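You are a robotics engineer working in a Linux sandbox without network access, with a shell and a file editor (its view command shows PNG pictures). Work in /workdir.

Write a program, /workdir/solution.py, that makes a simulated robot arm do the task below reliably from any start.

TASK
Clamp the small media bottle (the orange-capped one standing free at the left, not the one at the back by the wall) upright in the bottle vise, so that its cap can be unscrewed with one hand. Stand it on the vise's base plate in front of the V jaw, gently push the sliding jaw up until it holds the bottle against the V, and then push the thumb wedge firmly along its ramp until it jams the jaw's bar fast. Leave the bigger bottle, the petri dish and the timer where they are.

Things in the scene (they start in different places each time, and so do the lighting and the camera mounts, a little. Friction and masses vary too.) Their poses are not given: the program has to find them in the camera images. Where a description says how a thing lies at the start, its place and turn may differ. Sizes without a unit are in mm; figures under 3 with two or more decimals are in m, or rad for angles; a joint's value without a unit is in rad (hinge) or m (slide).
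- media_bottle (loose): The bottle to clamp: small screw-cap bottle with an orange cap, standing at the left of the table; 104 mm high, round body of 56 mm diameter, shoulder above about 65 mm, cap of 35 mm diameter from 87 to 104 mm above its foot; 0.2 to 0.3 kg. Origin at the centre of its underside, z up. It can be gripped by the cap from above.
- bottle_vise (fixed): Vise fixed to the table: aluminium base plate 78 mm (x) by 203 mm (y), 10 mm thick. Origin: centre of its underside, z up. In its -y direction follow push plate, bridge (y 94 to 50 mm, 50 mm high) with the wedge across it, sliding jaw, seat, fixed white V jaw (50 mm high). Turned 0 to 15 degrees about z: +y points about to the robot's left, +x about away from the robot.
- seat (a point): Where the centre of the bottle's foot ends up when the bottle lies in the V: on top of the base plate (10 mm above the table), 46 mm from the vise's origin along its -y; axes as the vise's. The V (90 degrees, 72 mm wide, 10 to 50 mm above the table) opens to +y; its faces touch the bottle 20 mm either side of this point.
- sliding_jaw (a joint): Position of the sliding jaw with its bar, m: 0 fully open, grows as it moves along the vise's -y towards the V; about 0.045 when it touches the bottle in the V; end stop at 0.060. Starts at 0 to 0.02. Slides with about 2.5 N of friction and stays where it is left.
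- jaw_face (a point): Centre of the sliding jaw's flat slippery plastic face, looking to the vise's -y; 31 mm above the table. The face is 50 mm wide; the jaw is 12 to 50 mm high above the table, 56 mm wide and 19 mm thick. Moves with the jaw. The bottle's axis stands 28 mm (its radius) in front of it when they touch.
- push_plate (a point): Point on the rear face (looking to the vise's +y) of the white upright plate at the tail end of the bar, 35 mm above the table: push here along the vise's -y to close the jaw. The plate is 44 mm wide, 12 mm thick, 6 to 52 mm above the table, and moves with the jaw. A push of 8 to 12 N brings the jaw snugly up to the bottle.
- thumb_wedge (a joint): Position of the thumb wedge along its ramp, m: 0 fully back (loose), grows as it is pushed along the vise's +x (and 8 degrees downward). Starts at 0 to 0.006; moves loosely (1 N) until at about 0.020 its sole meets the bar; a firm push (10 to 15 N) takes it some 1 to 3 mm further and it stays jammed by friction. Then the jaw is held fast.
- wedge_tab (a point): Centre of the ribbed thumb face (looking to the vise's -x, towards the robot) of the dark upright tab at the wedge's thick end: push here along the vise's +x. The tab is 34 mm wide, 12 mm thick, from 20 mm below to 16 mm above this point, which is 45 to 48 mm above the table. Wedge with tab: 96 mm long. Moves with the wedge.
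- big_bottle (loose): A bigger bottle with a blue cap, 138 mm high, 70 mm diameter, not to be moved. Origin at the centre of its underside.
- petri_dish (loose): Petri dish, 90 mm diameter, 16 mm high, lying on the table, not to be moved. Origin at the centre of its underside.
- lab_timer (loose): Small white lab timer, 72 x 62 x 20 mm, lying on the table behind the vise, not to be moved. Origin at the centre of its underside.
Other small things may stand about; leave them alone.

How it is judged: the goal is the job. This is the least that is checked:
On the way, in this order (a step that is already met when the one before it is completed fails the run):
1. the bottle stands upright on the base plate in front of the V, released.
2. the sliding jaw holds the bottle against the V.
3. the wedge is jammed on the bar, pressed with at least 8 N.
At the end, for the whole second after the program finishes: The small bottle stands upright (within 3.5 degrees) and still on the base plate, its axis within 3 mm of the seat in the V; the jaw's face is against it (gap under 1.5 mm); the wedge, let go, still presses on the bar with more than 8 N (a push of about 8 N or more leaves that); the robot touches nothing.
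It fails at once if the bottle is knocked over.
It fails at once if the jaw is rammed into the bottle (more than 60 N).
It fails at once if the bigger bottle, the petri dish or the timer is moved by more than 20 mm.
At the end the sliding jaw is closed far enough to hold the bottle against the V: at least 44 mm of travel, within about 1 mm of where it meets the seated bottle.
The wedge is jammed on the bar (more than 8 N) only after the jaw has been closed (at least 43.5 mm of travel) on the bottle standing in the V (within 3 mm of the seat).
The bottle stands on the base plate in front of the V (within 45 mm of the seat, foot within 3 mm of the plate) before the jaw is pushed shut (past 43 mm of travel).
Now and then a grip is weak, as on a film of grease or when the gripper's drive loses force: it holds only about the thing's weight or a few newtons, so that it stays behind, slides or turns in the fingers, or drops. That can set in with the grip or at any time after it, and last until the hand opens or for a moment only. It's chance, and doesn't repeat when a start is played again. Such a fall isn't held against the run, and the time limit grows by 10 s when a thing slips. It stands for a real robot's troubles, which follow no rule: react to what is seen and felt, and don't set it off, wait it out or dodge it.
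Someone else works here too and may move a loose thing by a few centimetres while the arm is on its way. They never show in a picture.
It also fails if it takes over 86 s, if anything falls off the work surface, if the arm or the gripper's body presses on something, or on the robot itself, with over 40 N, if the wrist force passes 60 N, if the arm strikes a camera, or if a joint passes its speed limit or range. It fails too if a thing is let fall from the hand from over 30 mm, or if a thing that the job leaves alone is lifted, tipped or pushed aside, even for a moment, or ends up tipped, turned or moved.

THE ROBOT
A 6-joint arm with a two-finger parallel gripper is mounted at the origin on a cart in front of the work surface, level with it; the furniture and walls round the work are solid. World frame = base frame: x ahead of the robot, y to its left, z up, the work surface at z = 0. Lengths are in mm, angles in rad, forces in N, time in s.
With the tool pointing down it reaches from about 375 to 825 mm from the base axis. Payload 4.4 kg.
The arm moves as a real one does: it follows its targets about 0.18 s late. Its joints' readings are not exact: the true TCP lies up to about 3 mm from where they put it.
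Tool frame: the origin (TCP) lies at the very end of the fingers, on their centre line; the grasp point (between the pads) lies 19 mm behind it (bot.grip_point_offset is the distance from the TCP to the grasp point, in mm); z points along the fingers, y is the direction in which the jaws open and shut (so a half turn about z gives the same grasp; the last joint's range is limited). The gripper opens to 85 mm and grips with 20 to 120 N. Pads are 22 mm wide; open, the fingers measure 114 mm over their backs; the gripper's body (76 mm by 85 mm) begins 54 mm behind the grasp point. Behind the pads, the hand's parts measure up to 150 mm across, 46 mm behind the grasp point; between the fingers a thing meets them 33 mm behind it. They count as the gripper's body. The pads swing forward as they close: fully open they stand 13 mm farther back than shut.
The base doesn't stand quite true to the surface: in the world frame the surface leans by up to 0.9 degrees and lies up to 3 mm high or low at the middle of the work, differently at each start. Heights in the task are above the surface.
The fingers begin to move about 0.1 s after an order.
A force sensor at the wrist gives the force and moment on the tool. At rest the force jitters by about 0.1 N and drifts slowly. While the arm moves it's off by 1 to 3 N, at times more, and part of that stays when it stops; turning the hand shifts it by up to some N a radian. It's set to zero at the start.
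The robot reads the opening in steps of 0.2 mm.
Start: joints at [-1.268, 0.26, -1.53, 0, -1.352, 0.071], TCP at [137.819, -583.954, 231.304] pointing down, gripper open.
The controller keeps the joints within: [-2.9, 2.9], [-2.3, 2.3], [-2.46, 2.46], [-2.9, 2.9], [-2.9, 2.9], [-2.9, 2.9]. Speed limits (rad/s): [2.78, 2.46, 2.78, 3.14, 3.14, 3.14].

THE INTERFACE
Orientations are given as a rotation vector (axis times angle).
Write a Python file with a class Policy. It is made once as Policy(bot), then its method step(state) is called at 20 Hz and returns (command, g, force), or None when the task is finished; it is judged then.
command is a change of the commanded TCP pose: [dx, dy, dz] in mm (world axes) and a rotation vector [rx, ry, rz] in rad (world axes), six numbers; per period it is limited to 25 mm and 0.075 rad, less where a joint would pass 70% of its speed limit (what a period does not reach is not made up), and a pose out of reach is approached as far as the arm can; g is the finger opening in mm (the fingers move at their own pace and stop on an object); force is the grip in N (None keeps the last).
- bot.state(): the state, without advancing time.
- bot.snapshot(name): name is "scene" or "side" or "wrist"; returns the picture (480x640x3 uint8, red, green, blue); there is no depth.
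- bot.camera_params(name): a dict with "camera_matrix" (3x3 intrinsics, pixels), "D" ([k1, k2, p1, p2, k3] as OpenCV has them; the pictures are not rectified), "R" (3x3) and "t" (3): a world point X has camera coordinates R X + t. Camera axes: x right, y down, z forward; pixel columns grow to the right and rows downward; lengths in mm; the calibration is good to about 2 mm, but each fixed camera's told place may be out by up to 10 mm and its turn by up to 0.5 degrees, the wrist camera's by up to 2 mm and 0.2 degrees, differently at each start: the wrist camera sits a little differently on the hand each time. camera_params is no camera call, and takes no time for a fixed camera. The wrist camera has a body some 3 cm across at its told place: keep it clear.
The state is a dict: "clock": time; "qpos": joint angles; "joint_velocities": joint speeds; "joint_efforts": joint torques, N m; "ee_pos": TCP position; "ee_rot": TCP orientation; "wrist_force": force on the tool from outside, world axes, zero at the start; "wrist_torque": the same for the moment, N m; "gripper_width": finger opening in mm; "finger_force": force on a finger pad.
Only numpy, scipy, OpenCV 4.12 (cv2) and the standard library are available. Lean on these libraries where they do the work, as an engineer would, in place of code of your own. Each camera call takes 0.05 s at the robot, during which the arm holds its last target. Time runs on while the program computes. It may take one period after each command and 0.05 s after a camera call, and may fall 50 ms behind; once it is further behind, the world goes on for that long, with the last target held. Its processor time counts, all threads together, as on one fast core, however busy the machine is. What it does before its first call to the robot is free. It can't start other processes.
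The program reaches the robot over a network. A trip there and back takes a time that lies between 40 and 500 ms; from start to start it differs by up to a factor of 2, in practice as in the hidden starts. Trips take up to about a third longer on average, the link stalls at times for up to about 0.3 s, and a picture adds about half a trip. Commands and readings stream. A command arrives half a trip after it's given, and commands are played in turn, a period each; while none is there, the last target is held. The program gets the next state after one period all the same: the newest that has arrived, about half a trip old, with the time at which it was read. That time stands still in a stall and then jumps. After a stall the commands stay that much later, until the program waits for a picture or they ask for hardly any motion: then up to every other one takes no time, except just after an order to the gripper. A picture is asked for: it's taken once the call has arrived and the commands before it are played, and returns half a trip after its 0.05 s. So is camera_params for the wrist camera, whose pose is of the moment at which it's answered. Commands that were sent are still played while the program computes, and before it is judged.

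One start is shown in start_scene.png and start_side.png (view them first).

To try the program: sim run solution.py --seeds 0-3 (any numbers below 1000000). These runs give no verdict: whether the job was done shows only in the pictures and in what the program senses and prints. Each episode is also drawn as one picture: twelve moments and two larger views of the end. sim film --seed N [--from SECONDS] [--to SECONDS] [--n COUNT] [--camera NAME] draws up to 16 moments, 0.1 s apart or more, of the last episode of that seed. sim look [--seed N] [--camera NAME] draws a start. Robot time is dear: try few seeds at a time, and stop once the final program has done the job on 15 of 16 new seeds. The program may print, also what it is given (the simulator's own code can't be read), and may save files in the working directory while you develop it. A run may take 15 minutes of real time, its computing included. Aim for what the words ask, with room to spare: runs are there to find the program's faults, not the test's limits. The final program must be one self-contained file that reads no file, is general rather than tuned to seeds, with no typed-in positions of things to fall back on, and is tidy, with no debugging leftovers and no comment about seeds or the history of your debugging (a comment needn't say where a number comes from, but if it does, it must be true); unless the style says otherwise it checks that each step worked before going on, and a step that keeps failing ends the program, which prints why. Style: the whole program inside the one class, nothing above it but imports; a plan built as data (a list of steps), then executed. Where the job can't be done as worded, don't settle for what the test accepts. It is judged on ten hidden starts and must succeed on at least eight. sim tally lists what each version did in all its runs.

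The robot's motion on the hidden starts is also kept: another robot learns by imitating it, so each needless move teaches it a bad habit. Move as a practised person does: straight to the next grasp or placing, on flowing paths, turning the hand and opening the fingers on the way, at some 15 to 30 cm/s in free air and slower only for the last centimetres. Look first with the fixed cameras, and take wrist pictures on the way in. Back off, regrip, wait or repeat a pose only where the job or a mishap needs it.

View /workdir/start_scene.png

View /workdir/start_side.png

```bash
cd /workdir; ls -la; sim --help; sim run --help; sim look --help; sim film --help; nproc; python3 -c "import scipy,cv2;print(scipy.__version__,cv2.__version__)"; python3 -c "import matplotlib"
```

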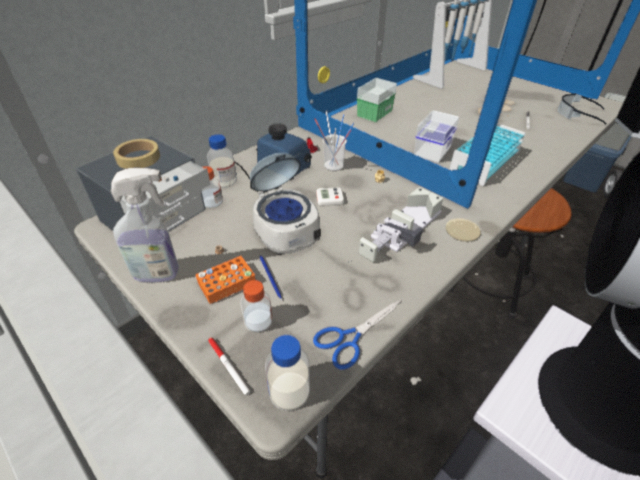

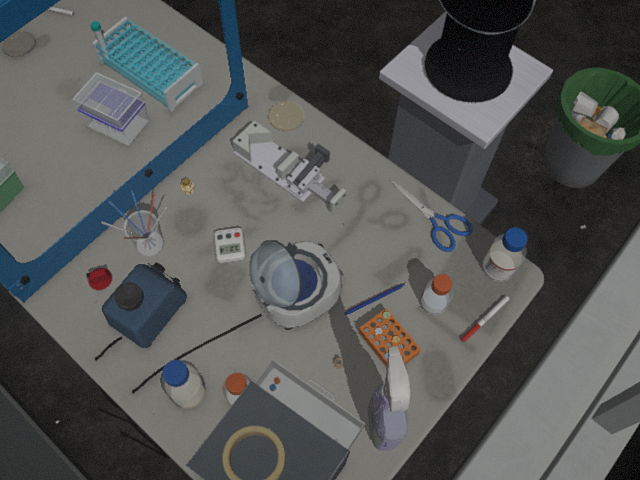

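```text
total 1012
drwxr-xr-x  3 agent agent   4096 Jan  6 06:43 .
drwxr-xr-x 23 root  root    4096 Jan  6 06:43 ..
drwxr-xr-x  2 agent agent   4096 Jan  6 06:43 pics
-rw-r--r--  1 agent agent 488658 Jan  1  1970 start_scene.png
-rw-r--r--  1 agent agent 529630 Jan  1  1970 start_side.png
usage: sim [-h] {run,look,film,tally} ...

positional arguments:
  {run,look,film,tally}

options:
  -h, --help            show this help message and exit
usage: sim run [-h] [--seeds SEEDS] [--film] program

positional arguments:
  program

options:
  -h, --help     show this help message and exit
  --seeds SEEDS
  --film
usage: sim look [-h] [--seed SEED] [--camera CAMERA]

options:
  -h, --help       show this help message and exit
  --seed SEED
  --camera CAMERA
usage: sim film [-h] [--seed SEED] [--from START] [--to STOP] [--n N]
                [--camera CAMERA]

options:
  -h, --help       show this help message and exit
  --seed SEED
  --from START
  --to STOP
  --n N
  --camera CAMERA
4
1.16.1 4.12.0
Traceback (most recent call last):
  File "<string>", line 1, in <module>
    import matplotlib
ModuleNotFoundError: No module named 'matplotlib'
```

```bash
cd /workdir; mkdir -p d; cat > probe.py <<'E'
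import numpy as np, cv2, pickle, time, os
class Policy:
    def __init__(s,bot):
        s.bot=bot
    def step(s,st):
        b=s.bot
        d={'st':st,'off':b.grip_point_offset}
        for n in ('scene','side','wrist'):
            d[n]=b.snapshot(n); d[n+'_p']=b.camera_params(n)
            print(n,d[n+'_p'], b.state()['clock'])
        print(st, [a for a in dir(b) if a[0]!='_'])
        k=len([f for f in os.listdir('/workdir/d') if f.startswith('p')])
        pickle.dump(d,open('/workdir/d/p%d.pkl'%k,'wb'))
        return None
E
sim run probe.py --seeds 0-1; ls pics d; sim look --seed 2; sim tally
```

```text
seed 0: ran (2.68 s)
  peaks (forces smoothed over 0.04 s; joint_speed as a share of its limit): {'wrist_N': 0.03, 'joint_speed': 0.0}
  printed:
    scene {'camera_matrix': array([[407.75098075,   0.        , 323.57548628],
           [  0.        , 407.75098075, 238.01603856],
           [  0.        ,   0.        ,   1.        ]]), 'D': array([0.00631022, 0.        , 0.        , 0.        , 0.        ]), 'R': array([[-0.76335412, -0.64547028, -0.02566333],
           [-0.41273297,  0.51790235, -0.74928543],
           [ 0.49693257, -0.56137801, -0.66174976]]), 't': array([468.83705037, 255.40148424, 690.44841805])} 0.275
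    side {'camera_matrix': array([[653.41158228,   0.        , 317.89713086],
           [  0.        , 653.41158228, 237.70768088],
           [  0.        ,   0.        ,   1.        ]]), 'D': array([-0.09515197,  0.        ,  0.        ,  0.        ,  0.        ]), 'R': array([[-0.59651065,  0.80258168,  0.00613844],
           [ 0.710898  ,  0.53188694, -0.46013077],
           [-0.37255748, -0.2701091 , -0.88782994]]), 't': array([ 304.09432495, -412.45961822, 1602.12603087])} 0.6583
    wrist {'camera_matrix': array([[501.93390728,   0.        , 320.69530809],
           [  0.        , 501.93390728, 236.587666  ],
           [  0.        ,   0.        ,   1.        ]]), 'D': array([-0.07258111,  0.        ,  0.        ,  0.        ,  0.        ]), 'R': array([[-9.73177553e-01, -2.30055170e-01,  2.62818482e-04],
           [-2.20497011e-01,  9.33069365e-01,  2.84187662e-01],
           [-6.56240689e-02,  2.76507103e-01, -9.58768639e-01]]), 't': array([ 17.54890064, 537.47061132, 548.54540022])} 1.2667
    {'clock': 0.0, 'qpos': array([-1.26782219e+00,  2.60490601e-01, -1.53040164e+00,  8.73210477e-05,
           -1.35170232e+00,  7.12352386e-02]), 'joint_velocities': array([ 6.44483735e-04, -1.97654259e-04, -1.52483014e-03, -6.61235848e-04,
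           -4.60233012e-04,  6.76917879e-05]), 'joint_efforts': array([-2.32039286e-01, -5.60723731e+01,  3.61033748e+01, -1.37282783e+00,
            2.68492310e-02,  1.90310409e-02]), 'ee_pos': array([ 137.74723288, -583.66425764,  230.75359313]), 'ee_rot': array([-2.46294854e+00,  1.94923047e+00,  1.22472661e-03]), 'wrist_force': array([0., 0., 0.]), 'wrist_torque': array([-8.28329200e-05, -1.16548565e-03,  7.05014389e-04]), 'finger_force': 0.0, 'gripper_width': 85.405} ['Unreachable', 'camera_params', 'grip_point_offset', 'snapshot', 'state']
seed 1: ran (2.65 s)
  peaks (forces smoothed over 0.04 s; joint_speed as a share of its limit): {'wrist_N': 0.04, 'joint_speed': 0.0}
  printed:
    scene {'camera_matrix': array([[407.75098075,   0.        , 323.57548628],
           [  0.        , 407.75098075, 238.01603856],
           [  0.        ,   0.        ,   1.        ]]), 'D': array([0.00631022, 0.        , 0.        , 0.        , 0.        ]), 'R': array([[-0.72530273, -0.68842085,  0.00356069],
           [-0.45721354,  0.47782891, -0.7500902 ],
           [ 0.51467633, -0.54567047, -0.66132595]]), 't': array([505.31285927, 280.96988877, 677.92414768])} 0.2667
    side {'camera_matrix': array([[653.41158228,   0.        , 317.89713086],
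           [  0.        , 653.41158228, 237.70768088],
           [  0.        ,   0.        ,   1.        ]]), 'D': array([-0.09515197,  0.        ,  0.        ,  0.        ,  0.        ]), 'R': array([[-0.59345573,  0.80486272,  0.00250961],
           [ 0.70753652,  0.5231747 , -0.47505821],
           [-0.38366961, -0.28015038, -0.87995079]]), 't': array([ 311.0555845 , -412.97748766, 1635.66753173])} 0.6417
    wrist {'camera_matrix': array([[501.93390728,   0.        , 320.69530809],
           [  0.        , 501.93390728, 236.587666  ],
           [  0.        ,   0.        ,   1.        ]]), 'D': array([-0.07258111,  0.        ,  0.        ,  0.        ,  0.        ]), 'R': array([[-9.73179601e-01, -2.30046504e-01,  2.65660882e-04],
           [-2.20487864e-01,  9.33071293e-01,  2.84188430e-01],
           [-6.56244353e-02,  2.76507808e-01, -9.58768411e-01]]), 't': array([ 17.54698155, 537.47149781, 548.54356581])} 1.2417
    {'clock': 0.0, 'qpos': array([-1.26780152e+00,  2.60521013e-01, -1.53044267e+00,  5.46755893e-05,
           -1.35169280e+00,  7.13149361e-02]), 'joint_velocities': array([-0.0001641 ,  0.00033078, -0.00171349,  0.00058336,  0.00230321,
            0.00076365]), 'joint_efforts': array([ 6.98861149e-01, -7.26351979e+01,  4.67419224e+01, -1.31731291e+00,
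            5.95905638e-02,  4.43114795e-02]), 'ee_pos': array([ 137.74248365, -583.6466185 ,  230.71685862]), 'ee_rot': array([-2.46289124e+00,  1.94928909e+00,  1.33330618e-03]), 'wrist_force': array([0., 0., 0.]), 'wrist_torque': array([0.01350864, 0.00900524, 0.0050902 ]), 'finger_force': 0.0, 'gripper_width': 85.405} ['Unreachable', 'camera_params', 'grip_point_offset', 'snapshot', 'state']
2 run
d:
p0.pkl
p1.pkl

pics:
picture: /workdir/pics/look_1.png
version 1, probe.py: 2 runs, on seeds 0-1; peak wrist force 0 N, highest fall 0 mm, largest shift of a thing to be left alone 0 mm
The program as it stands hasn't run.
```

```bash
cd /workdir; sim run probe.py --seeds 2-11 | grep -v "^  *\[" | cut -c1-150 | grep -E "seed|^ *(scene|side)|t'"| head -40; cat > v.py <<'E'
import pickle,cv2,numpy as np
from scipy.spatial.transform import Rotation as Ro
np.set_printoptions(precision=3,suppress=True)
D=[pickle.load(open(f'd/p{i}.pkl','rb')) for i in range(12)]
for d in D:
    print([ -d[n+'_p']['R'].T@d[n+'_p']['t'] for n in('scene','side')])
    R=Ro.from_rotvec(d['st']['ee_rot']).as_matrix();p=d['wrist_p']
    print('   ',R.T@(-p['R'].T@p['t']-d['st']['ee_pos']),(R.T@p['R'].T).ravel(),d['off'])
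print(R)
for n in('scene','side'):
  for k in (0,6):
    im=np.vstack([np.hstack([D[k+i+3*j][n] for i in range(3)]) for j in range(2)])
    cv2.imwrite(f'd/{n}{k}.png',im[...,::-1])
cv2.imwrite('d/w.png',D[0]['wrist'][...,::-1])
E
python3 v.py; ls d
```

View /workdir/pics/look_1.png

```text
seed 2: ran (2.33 s)
    scene {'camera_matrix': array([[407.75098075,   0.        , 323.57548628],
    side {'camera_matrix': array([[653.41158228,   0.        , 317.89713086],
            3.48439398e-02, -3.42796307e-02]), 'ee_pos': array([ 137.7822133 , -583.63250253,  230.72555201]), 'ee_rot': array([-2.46288671e+00,  1.94
seed 3: ran (2.24 s)
    scene {'camera_matrix': array([[407.75098075,   0.        , 323.57548628],
    side {'camera_matrix': array([[653.41158228,   0.        , 317.89713086],
            2.56798789e-02, -6.81162320e-03]), 'ee_pos': array([ 137.77100068, -583.6494538 ,  230.7113572 ]), 'ee_rot': array([-2.46292313e+00,  1.94
seed 4: ran (2.53 s)
    scene {'camera_matrix': array([[407.75098075,   0.        , 323.57548628],
    side {'camera_matrix': array([[653.41158228,   0.        , 317.89713086],
           -3.76372236e-02, -2.60211546e-02]), 'ee_pos': array([ 137.76579029, -583.64689239,  230.71770676]), 'ee_rot': array([-2.46288237e+00,  1.94
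seed 5: ran (2.42 s)
    scene {'camera_matrix': array([[407.75098075,   0.        , 323.57548628],
    side {'camera_matrix': array([[653.41158228,   0.        , 317.89713086],
           -9.73449152e-03,  2.21289539e-02]), 'ee_pos': array([ 137.7529967 , -583.65343454,  230.74014559]), 'ee_rot': array([-2.46300653e+00,  1.94
seed 6: ran (2.23 s)
    scene {'camera_matrix': array([[407.75098075,   0.        , 323.57548628],
    side {'camera_matrix': array([[653.41158228,   0.        , 317.89713086],
            6.87596121e-02,  2.12137381e-02]), 'ee_pos': array([ 137.72488343, -583.63907687,  230.73905966]), 'ee_rot': array([-2.46283056e+00,  1.94
seed 7: ran (2.36 s)
    scene {'camera_matrix': array([[407.75098075,   0.        , 323.57548628],
    side {'camera_matrix': array([[653.41158228,   0.        , 317.89713086],
           -3.07982737e-03, -6.60793050e-02]), 'ee_pos': array([ 137.72812751, -583.65038565,  230.71655761]), 'ee_rot': array([-2.46295396e+00,  1.94
seed 8: ran (2.4 s)
    scene {'camera_matrix': array([[407.75098075,   0.        , 323.57548628],
    side {'camera_matrix': array([[653.41158228,   0.        , 317.89713086],
           -4.55962088e-02, -1.66947461e-02]), 'ee_pos': array([ 137.75705342, -583.62854394,  230.69825948]), 'ee_rot': array([-2.46282743e+00,  1.94
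seed 9: ran (2.22 s)
    scene {'camera_matrix': array([[407.75098075,   0.        , 323.57548628],
    side {'camera_matrix': array([[653.41158228,   0.        , 317.89713086],
           -4.91162837e-02,  6.23272165e-02]), 'ee_pos': array([ 137.79599259, -583.64505733,  230.76100896]), 'ee_rot': array([-2.46287780e+00,  1.94
seed 10: ran (2.26 s)
    scene {'camera_matrix': array([[407.75098075,   0.        , 323.57548628],
    side {'camera_matrix': array([[653.41158228,   0.        , 317.89713086],
            9.10503216e-02,  1.89074180e-03]), 'ee_pos': array([ 137.76063687, -583.64310559,  230.69780054]), 'ee_rot': array([-2.46288890e+00,  1.94
seed 11: ran (2.17 s)
    scene {'camera_matrix': array([[407.75098075,   0.        , 323.57548628],
    side {'camera_matrix': array([[653.41158228,   0.        , 317.89713086],
           -8.06241203e-04, -1.00604135e-01]), 'ee_pos': array([ 137.74821522, -583.63553661,  230.70355454]), 'ee_rot': array([-2.46294429e+00,  1.94
[array([146.057, 583.536, 657.282]), array([1104.35 ,  423.935, 1242.338])]
    [  71.362  -17.886 -142.538] [ 0.    -0.959 -0.283  1.     0.     0.    -0.    -0.283  0.959] 18.700000000000003
[array([120.195, 557.95 , 660.305]), array([1071.496,  408.07 , 1230.763])]
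    [  71.353  -17.894 -142.499] [ 0.    -0.959 -0.283  1.     0.     0.    -0.    -0.283  0.959] 18.700000000000003
[array([112.334, 559.504, 661.304]), array([1091.765,  407.344, 1249.124])]
    [  71.366  -17.855 -142.53 ] [ 0.    -0.959 -0.283  1.     0.     0.    -0.    -0.283  0.959] 18.700000000000003
[array([115.128, 576.104, 655.318]), array([1052.16 ,  414.274, 1248.29 ])]
    [  71.359  -17.872 -142.54 ] [ 0.    -0.959 -0.283  1.     0.     0.    -0.    -0.283  0.959] 18.700000000000003
[array([129.016, 585.181, 658.982]), array([1097.971,  396.357, 1240.442])]
    [  71.362  -17.877 -142.513] [ 0.    -0.959 -0.283  1.     0.     0.    -0.    -0.283  0.959] 18.700000000000003
[array([137.   , 590.347, 683.105]), array([1088.712,  426.109, 1247.411])]
    [  71.358  -17.87  -142.535] [ 0.    -0.959 -0.283  1.     0.     0.    -0.    -0.283  0.959] 18.700000000000003
[array([146.   , 592.905, 686.771]), array([1085.772,  413.762, 1250.836])]
    [  71.372  -17.908 -142.517] [ 0.    -0.959 -0.283  1.     0.     0.    -0.    -0.283  0.959] 18.700000000000003
[array([100.452, 565.496, 651.89 ]), array([1063.378,  386.607, 1230.726])]
    [  71.361  -17.905 -142.539] [ 0.    -0.959 -0.283  1.     0.     0.    -0.    -0.283  0.959] 18.700000000000003
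[array([110.962, 586.138, 672.495]), array([1105.057,  425.774, 1241.767])]
    [  71.376  -17.879 -142.554] [ 0.    -0.959 -0.283  1.     0.     0.    -0.    -0.283  0.959] 18.700000000000003
[array([120.689, 601.287, 653.259]), array([1101.579,  406.457, 1223.296])]
    [  71.359  -17.844 -142.487] [ 0.    -0.959 -0.283  1.     0.     0.    -0.    -0.283  0.959] 18.700000000000003
[array([113.495, 584.493, 660.624]), array([1097.968,  435.046, 1226.401])]
    [  71.359  -17.874 -142.56 ] [ 0.    -0.959 -0.283  1.     0.     0.    -0.    -0.283  0.959] 18.700000000000003
[array([102.713, 591.533, 663.103]), array([1070.665,  421.333, 1233.076])]
    [  71.372  -17.875 -142.548] [ 0.    -0.959 -0.283  1.     0.     0.    -0.    -0.283  0.959] 18.700000000000003
[[ 0.23  -0.973 -0.   ]
 [-0.973 -0.23   0.001]
 [-0.001  0.    -1.   ]]
p0.pkl
p1.pkl
p10.pkl
p11.pkl
p2.pkl
p3.pkl
p4.pkl
p5.pkl
p6.pkl
p7.pkl
p8.pkl
p9.pkl
scene0.png
scene6.png
side0.png
side6.png
w.png
```

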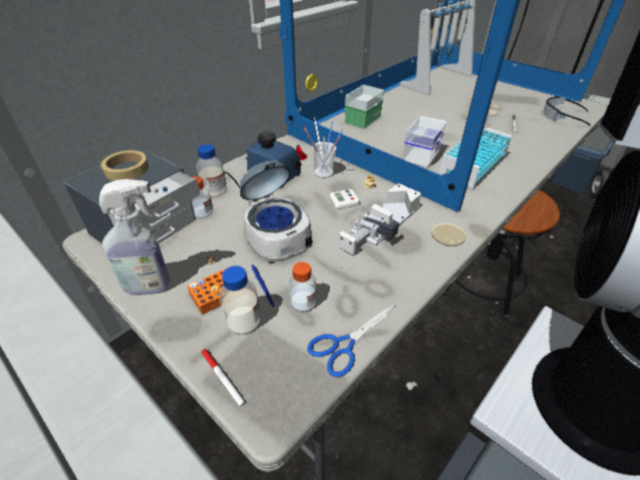

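View /workdir/d/scene0.png

View /workdir/d/side0.png

View /workdir/d/side6.png

View /workdir/d/w.png

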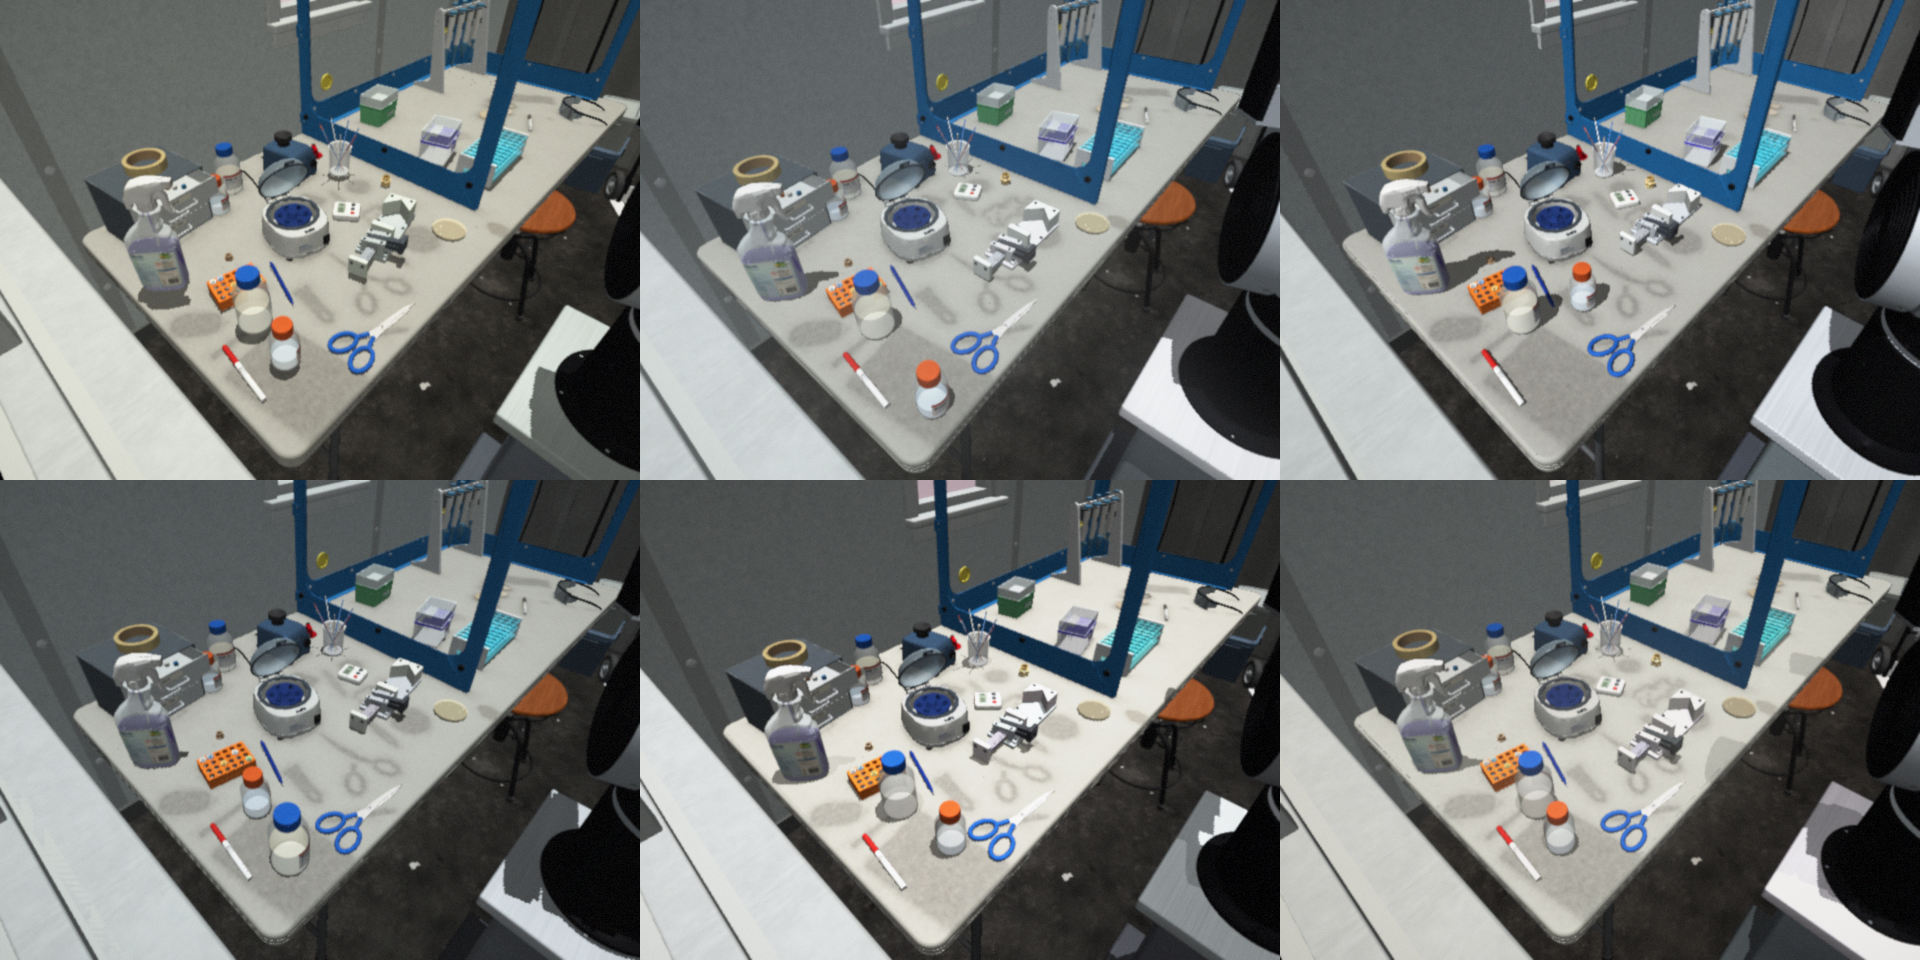

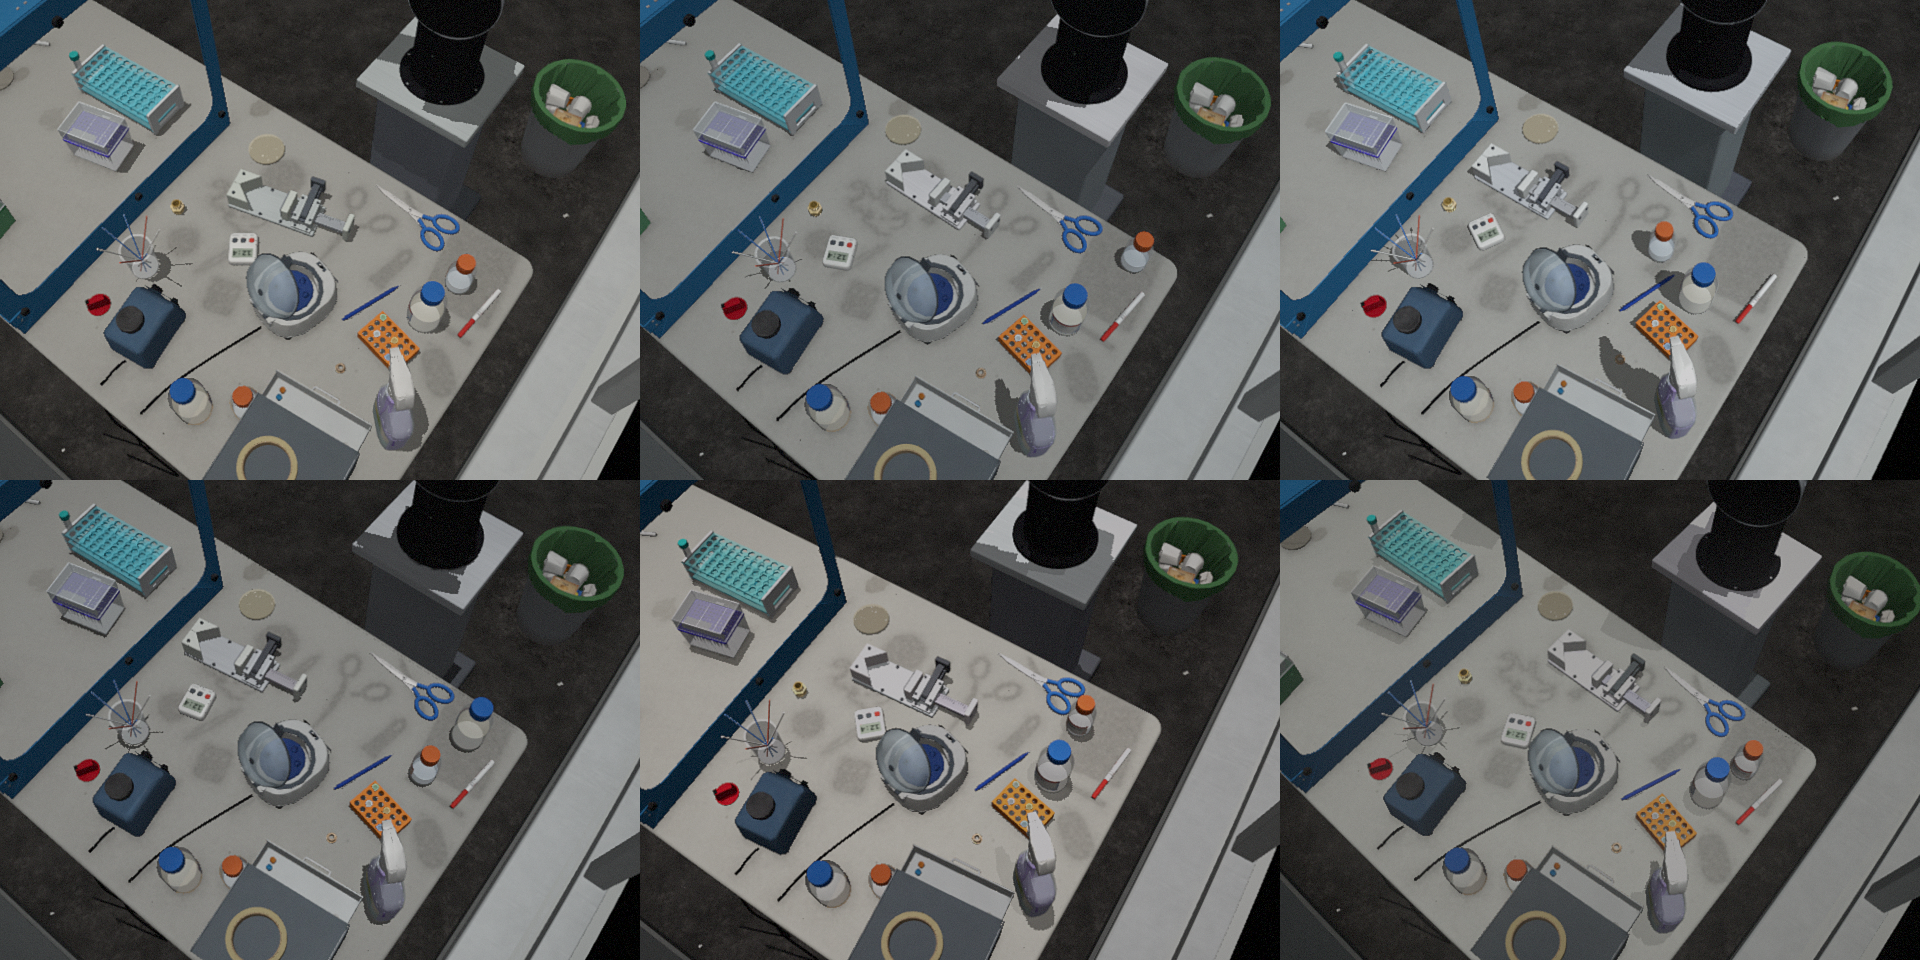

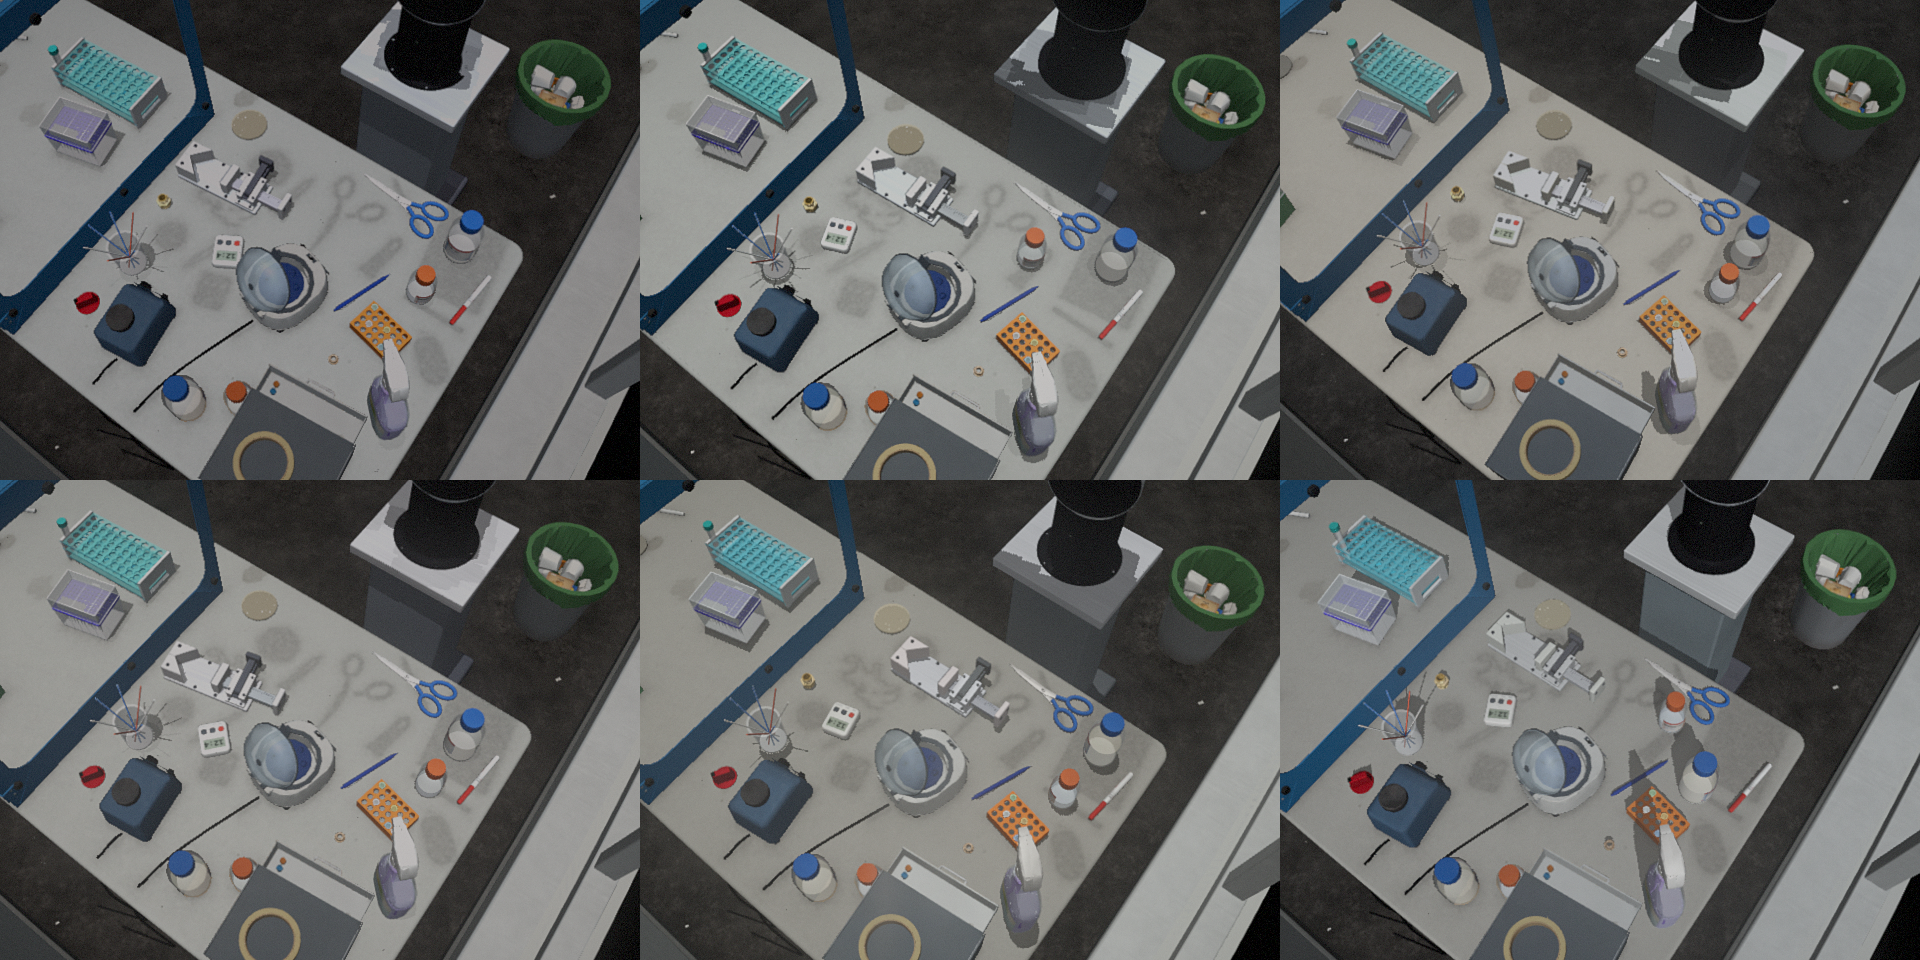

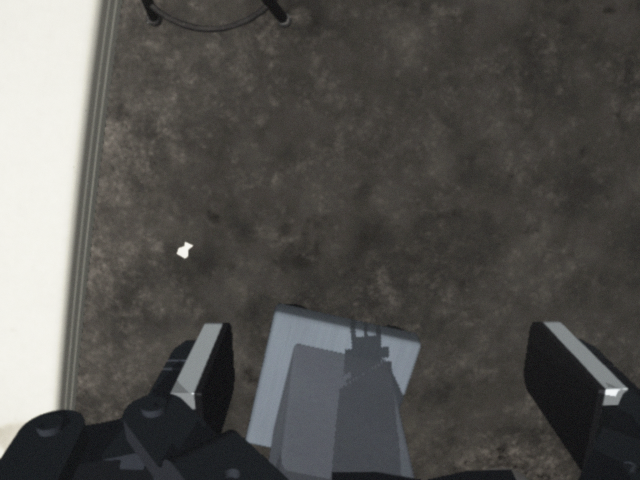

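```bash
cd /workdir; cat > u.py <<'E'
import pickle,cv2,numpy as np
from scipy.spatial.transform import Rotation as Ro
np.set_printoptions(precision=2,suppress=True,linewidth=150)
def proj(p,X):
    X=np.asarray(X,float); c=X@p['R'].T+p['t']; n=c[...,:2]/c[...,2:]
    r2=(n**2).sum(-1,keepdims=True); K=p['camera_matrix']
    return n*(1+p['D'][0]*r2)*K[0,0]+K[:2,2]
def ray(p,uv):
    n=cv2.undistortPoints(np.array(uv,float).reshape(-1,1,2),p['camera_matrix'],p['D']).reshape(-1,2)
    return -p['R'].T@p['t'], np.c_[n,np.ones(len(n))]@p['R']
def hit(p,uv,z):
    o,d=ray(p,uv); return o+d*((z-o[2])/d[:,2])[:,None]
def tri(L):
    A=np.zeros((3,3));b=np.zeros(3)
    for p,uv in L:
        o,d=ray(p,uv);d=d[0]/np.linalg.norm(d[0]);M=np.eye(3)-np.outer(d,d);A+=M;b+=M@o
    return np.linalg.solve(A,b)
def ortho(im,p,z,x0,x1,y0,y1,s):
    xs=np.arange(x1,x0,-1/s);ys=np.arange(y1,y0,-1/s)
    X,Y=np.meshgrid(xs,ys,indexing='ij')
    uv=proj(p,np.dstack([X,Y,0*X+z])).astype('f4')
    return cv2.remap(im,uv[...,0],uv[...,1],cv2.INTER_CUBIC)
E
cat > v.py <<'E'
from u import *
D=[pickle.load(open(f'd/p{i}.pkl','rb')) for i in range(12)]
d=D[0]
o=[]
for n in('side','scene'):
    im=ortho(d[n],d[n+'_p'],0,200,1100,-400,600,1)
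    for x in range(200,1101,100):
        cv2.line(im,(0,1100-x),(1000,1100-x),(255,255,0));cv2.putText(im,str(x),(0,1100-x),0,.5,(255,0,0))
    for y in range(-400,601,100):
        cv2.line(im,(600-y,0),(600-y,900),(255,255,0));cv2.putText(im,str(y),(600-y,20),0,.5,(255,0,0))
    o.append(im)
cv2.imwrite('d/o.png',np.hstack(o)[...,::-1])
cv2.imwrite('d/z.png',np.vstack([np.hstack([ortho(d[n],d[n+'_p'],20,330,630,-220,200,1.4) for d in D[:4]]) for n in ('side','scene')])[...,::-1])
E
python3 v.py
```

View /workdir/d/o.png

View /workdir/d/z.png

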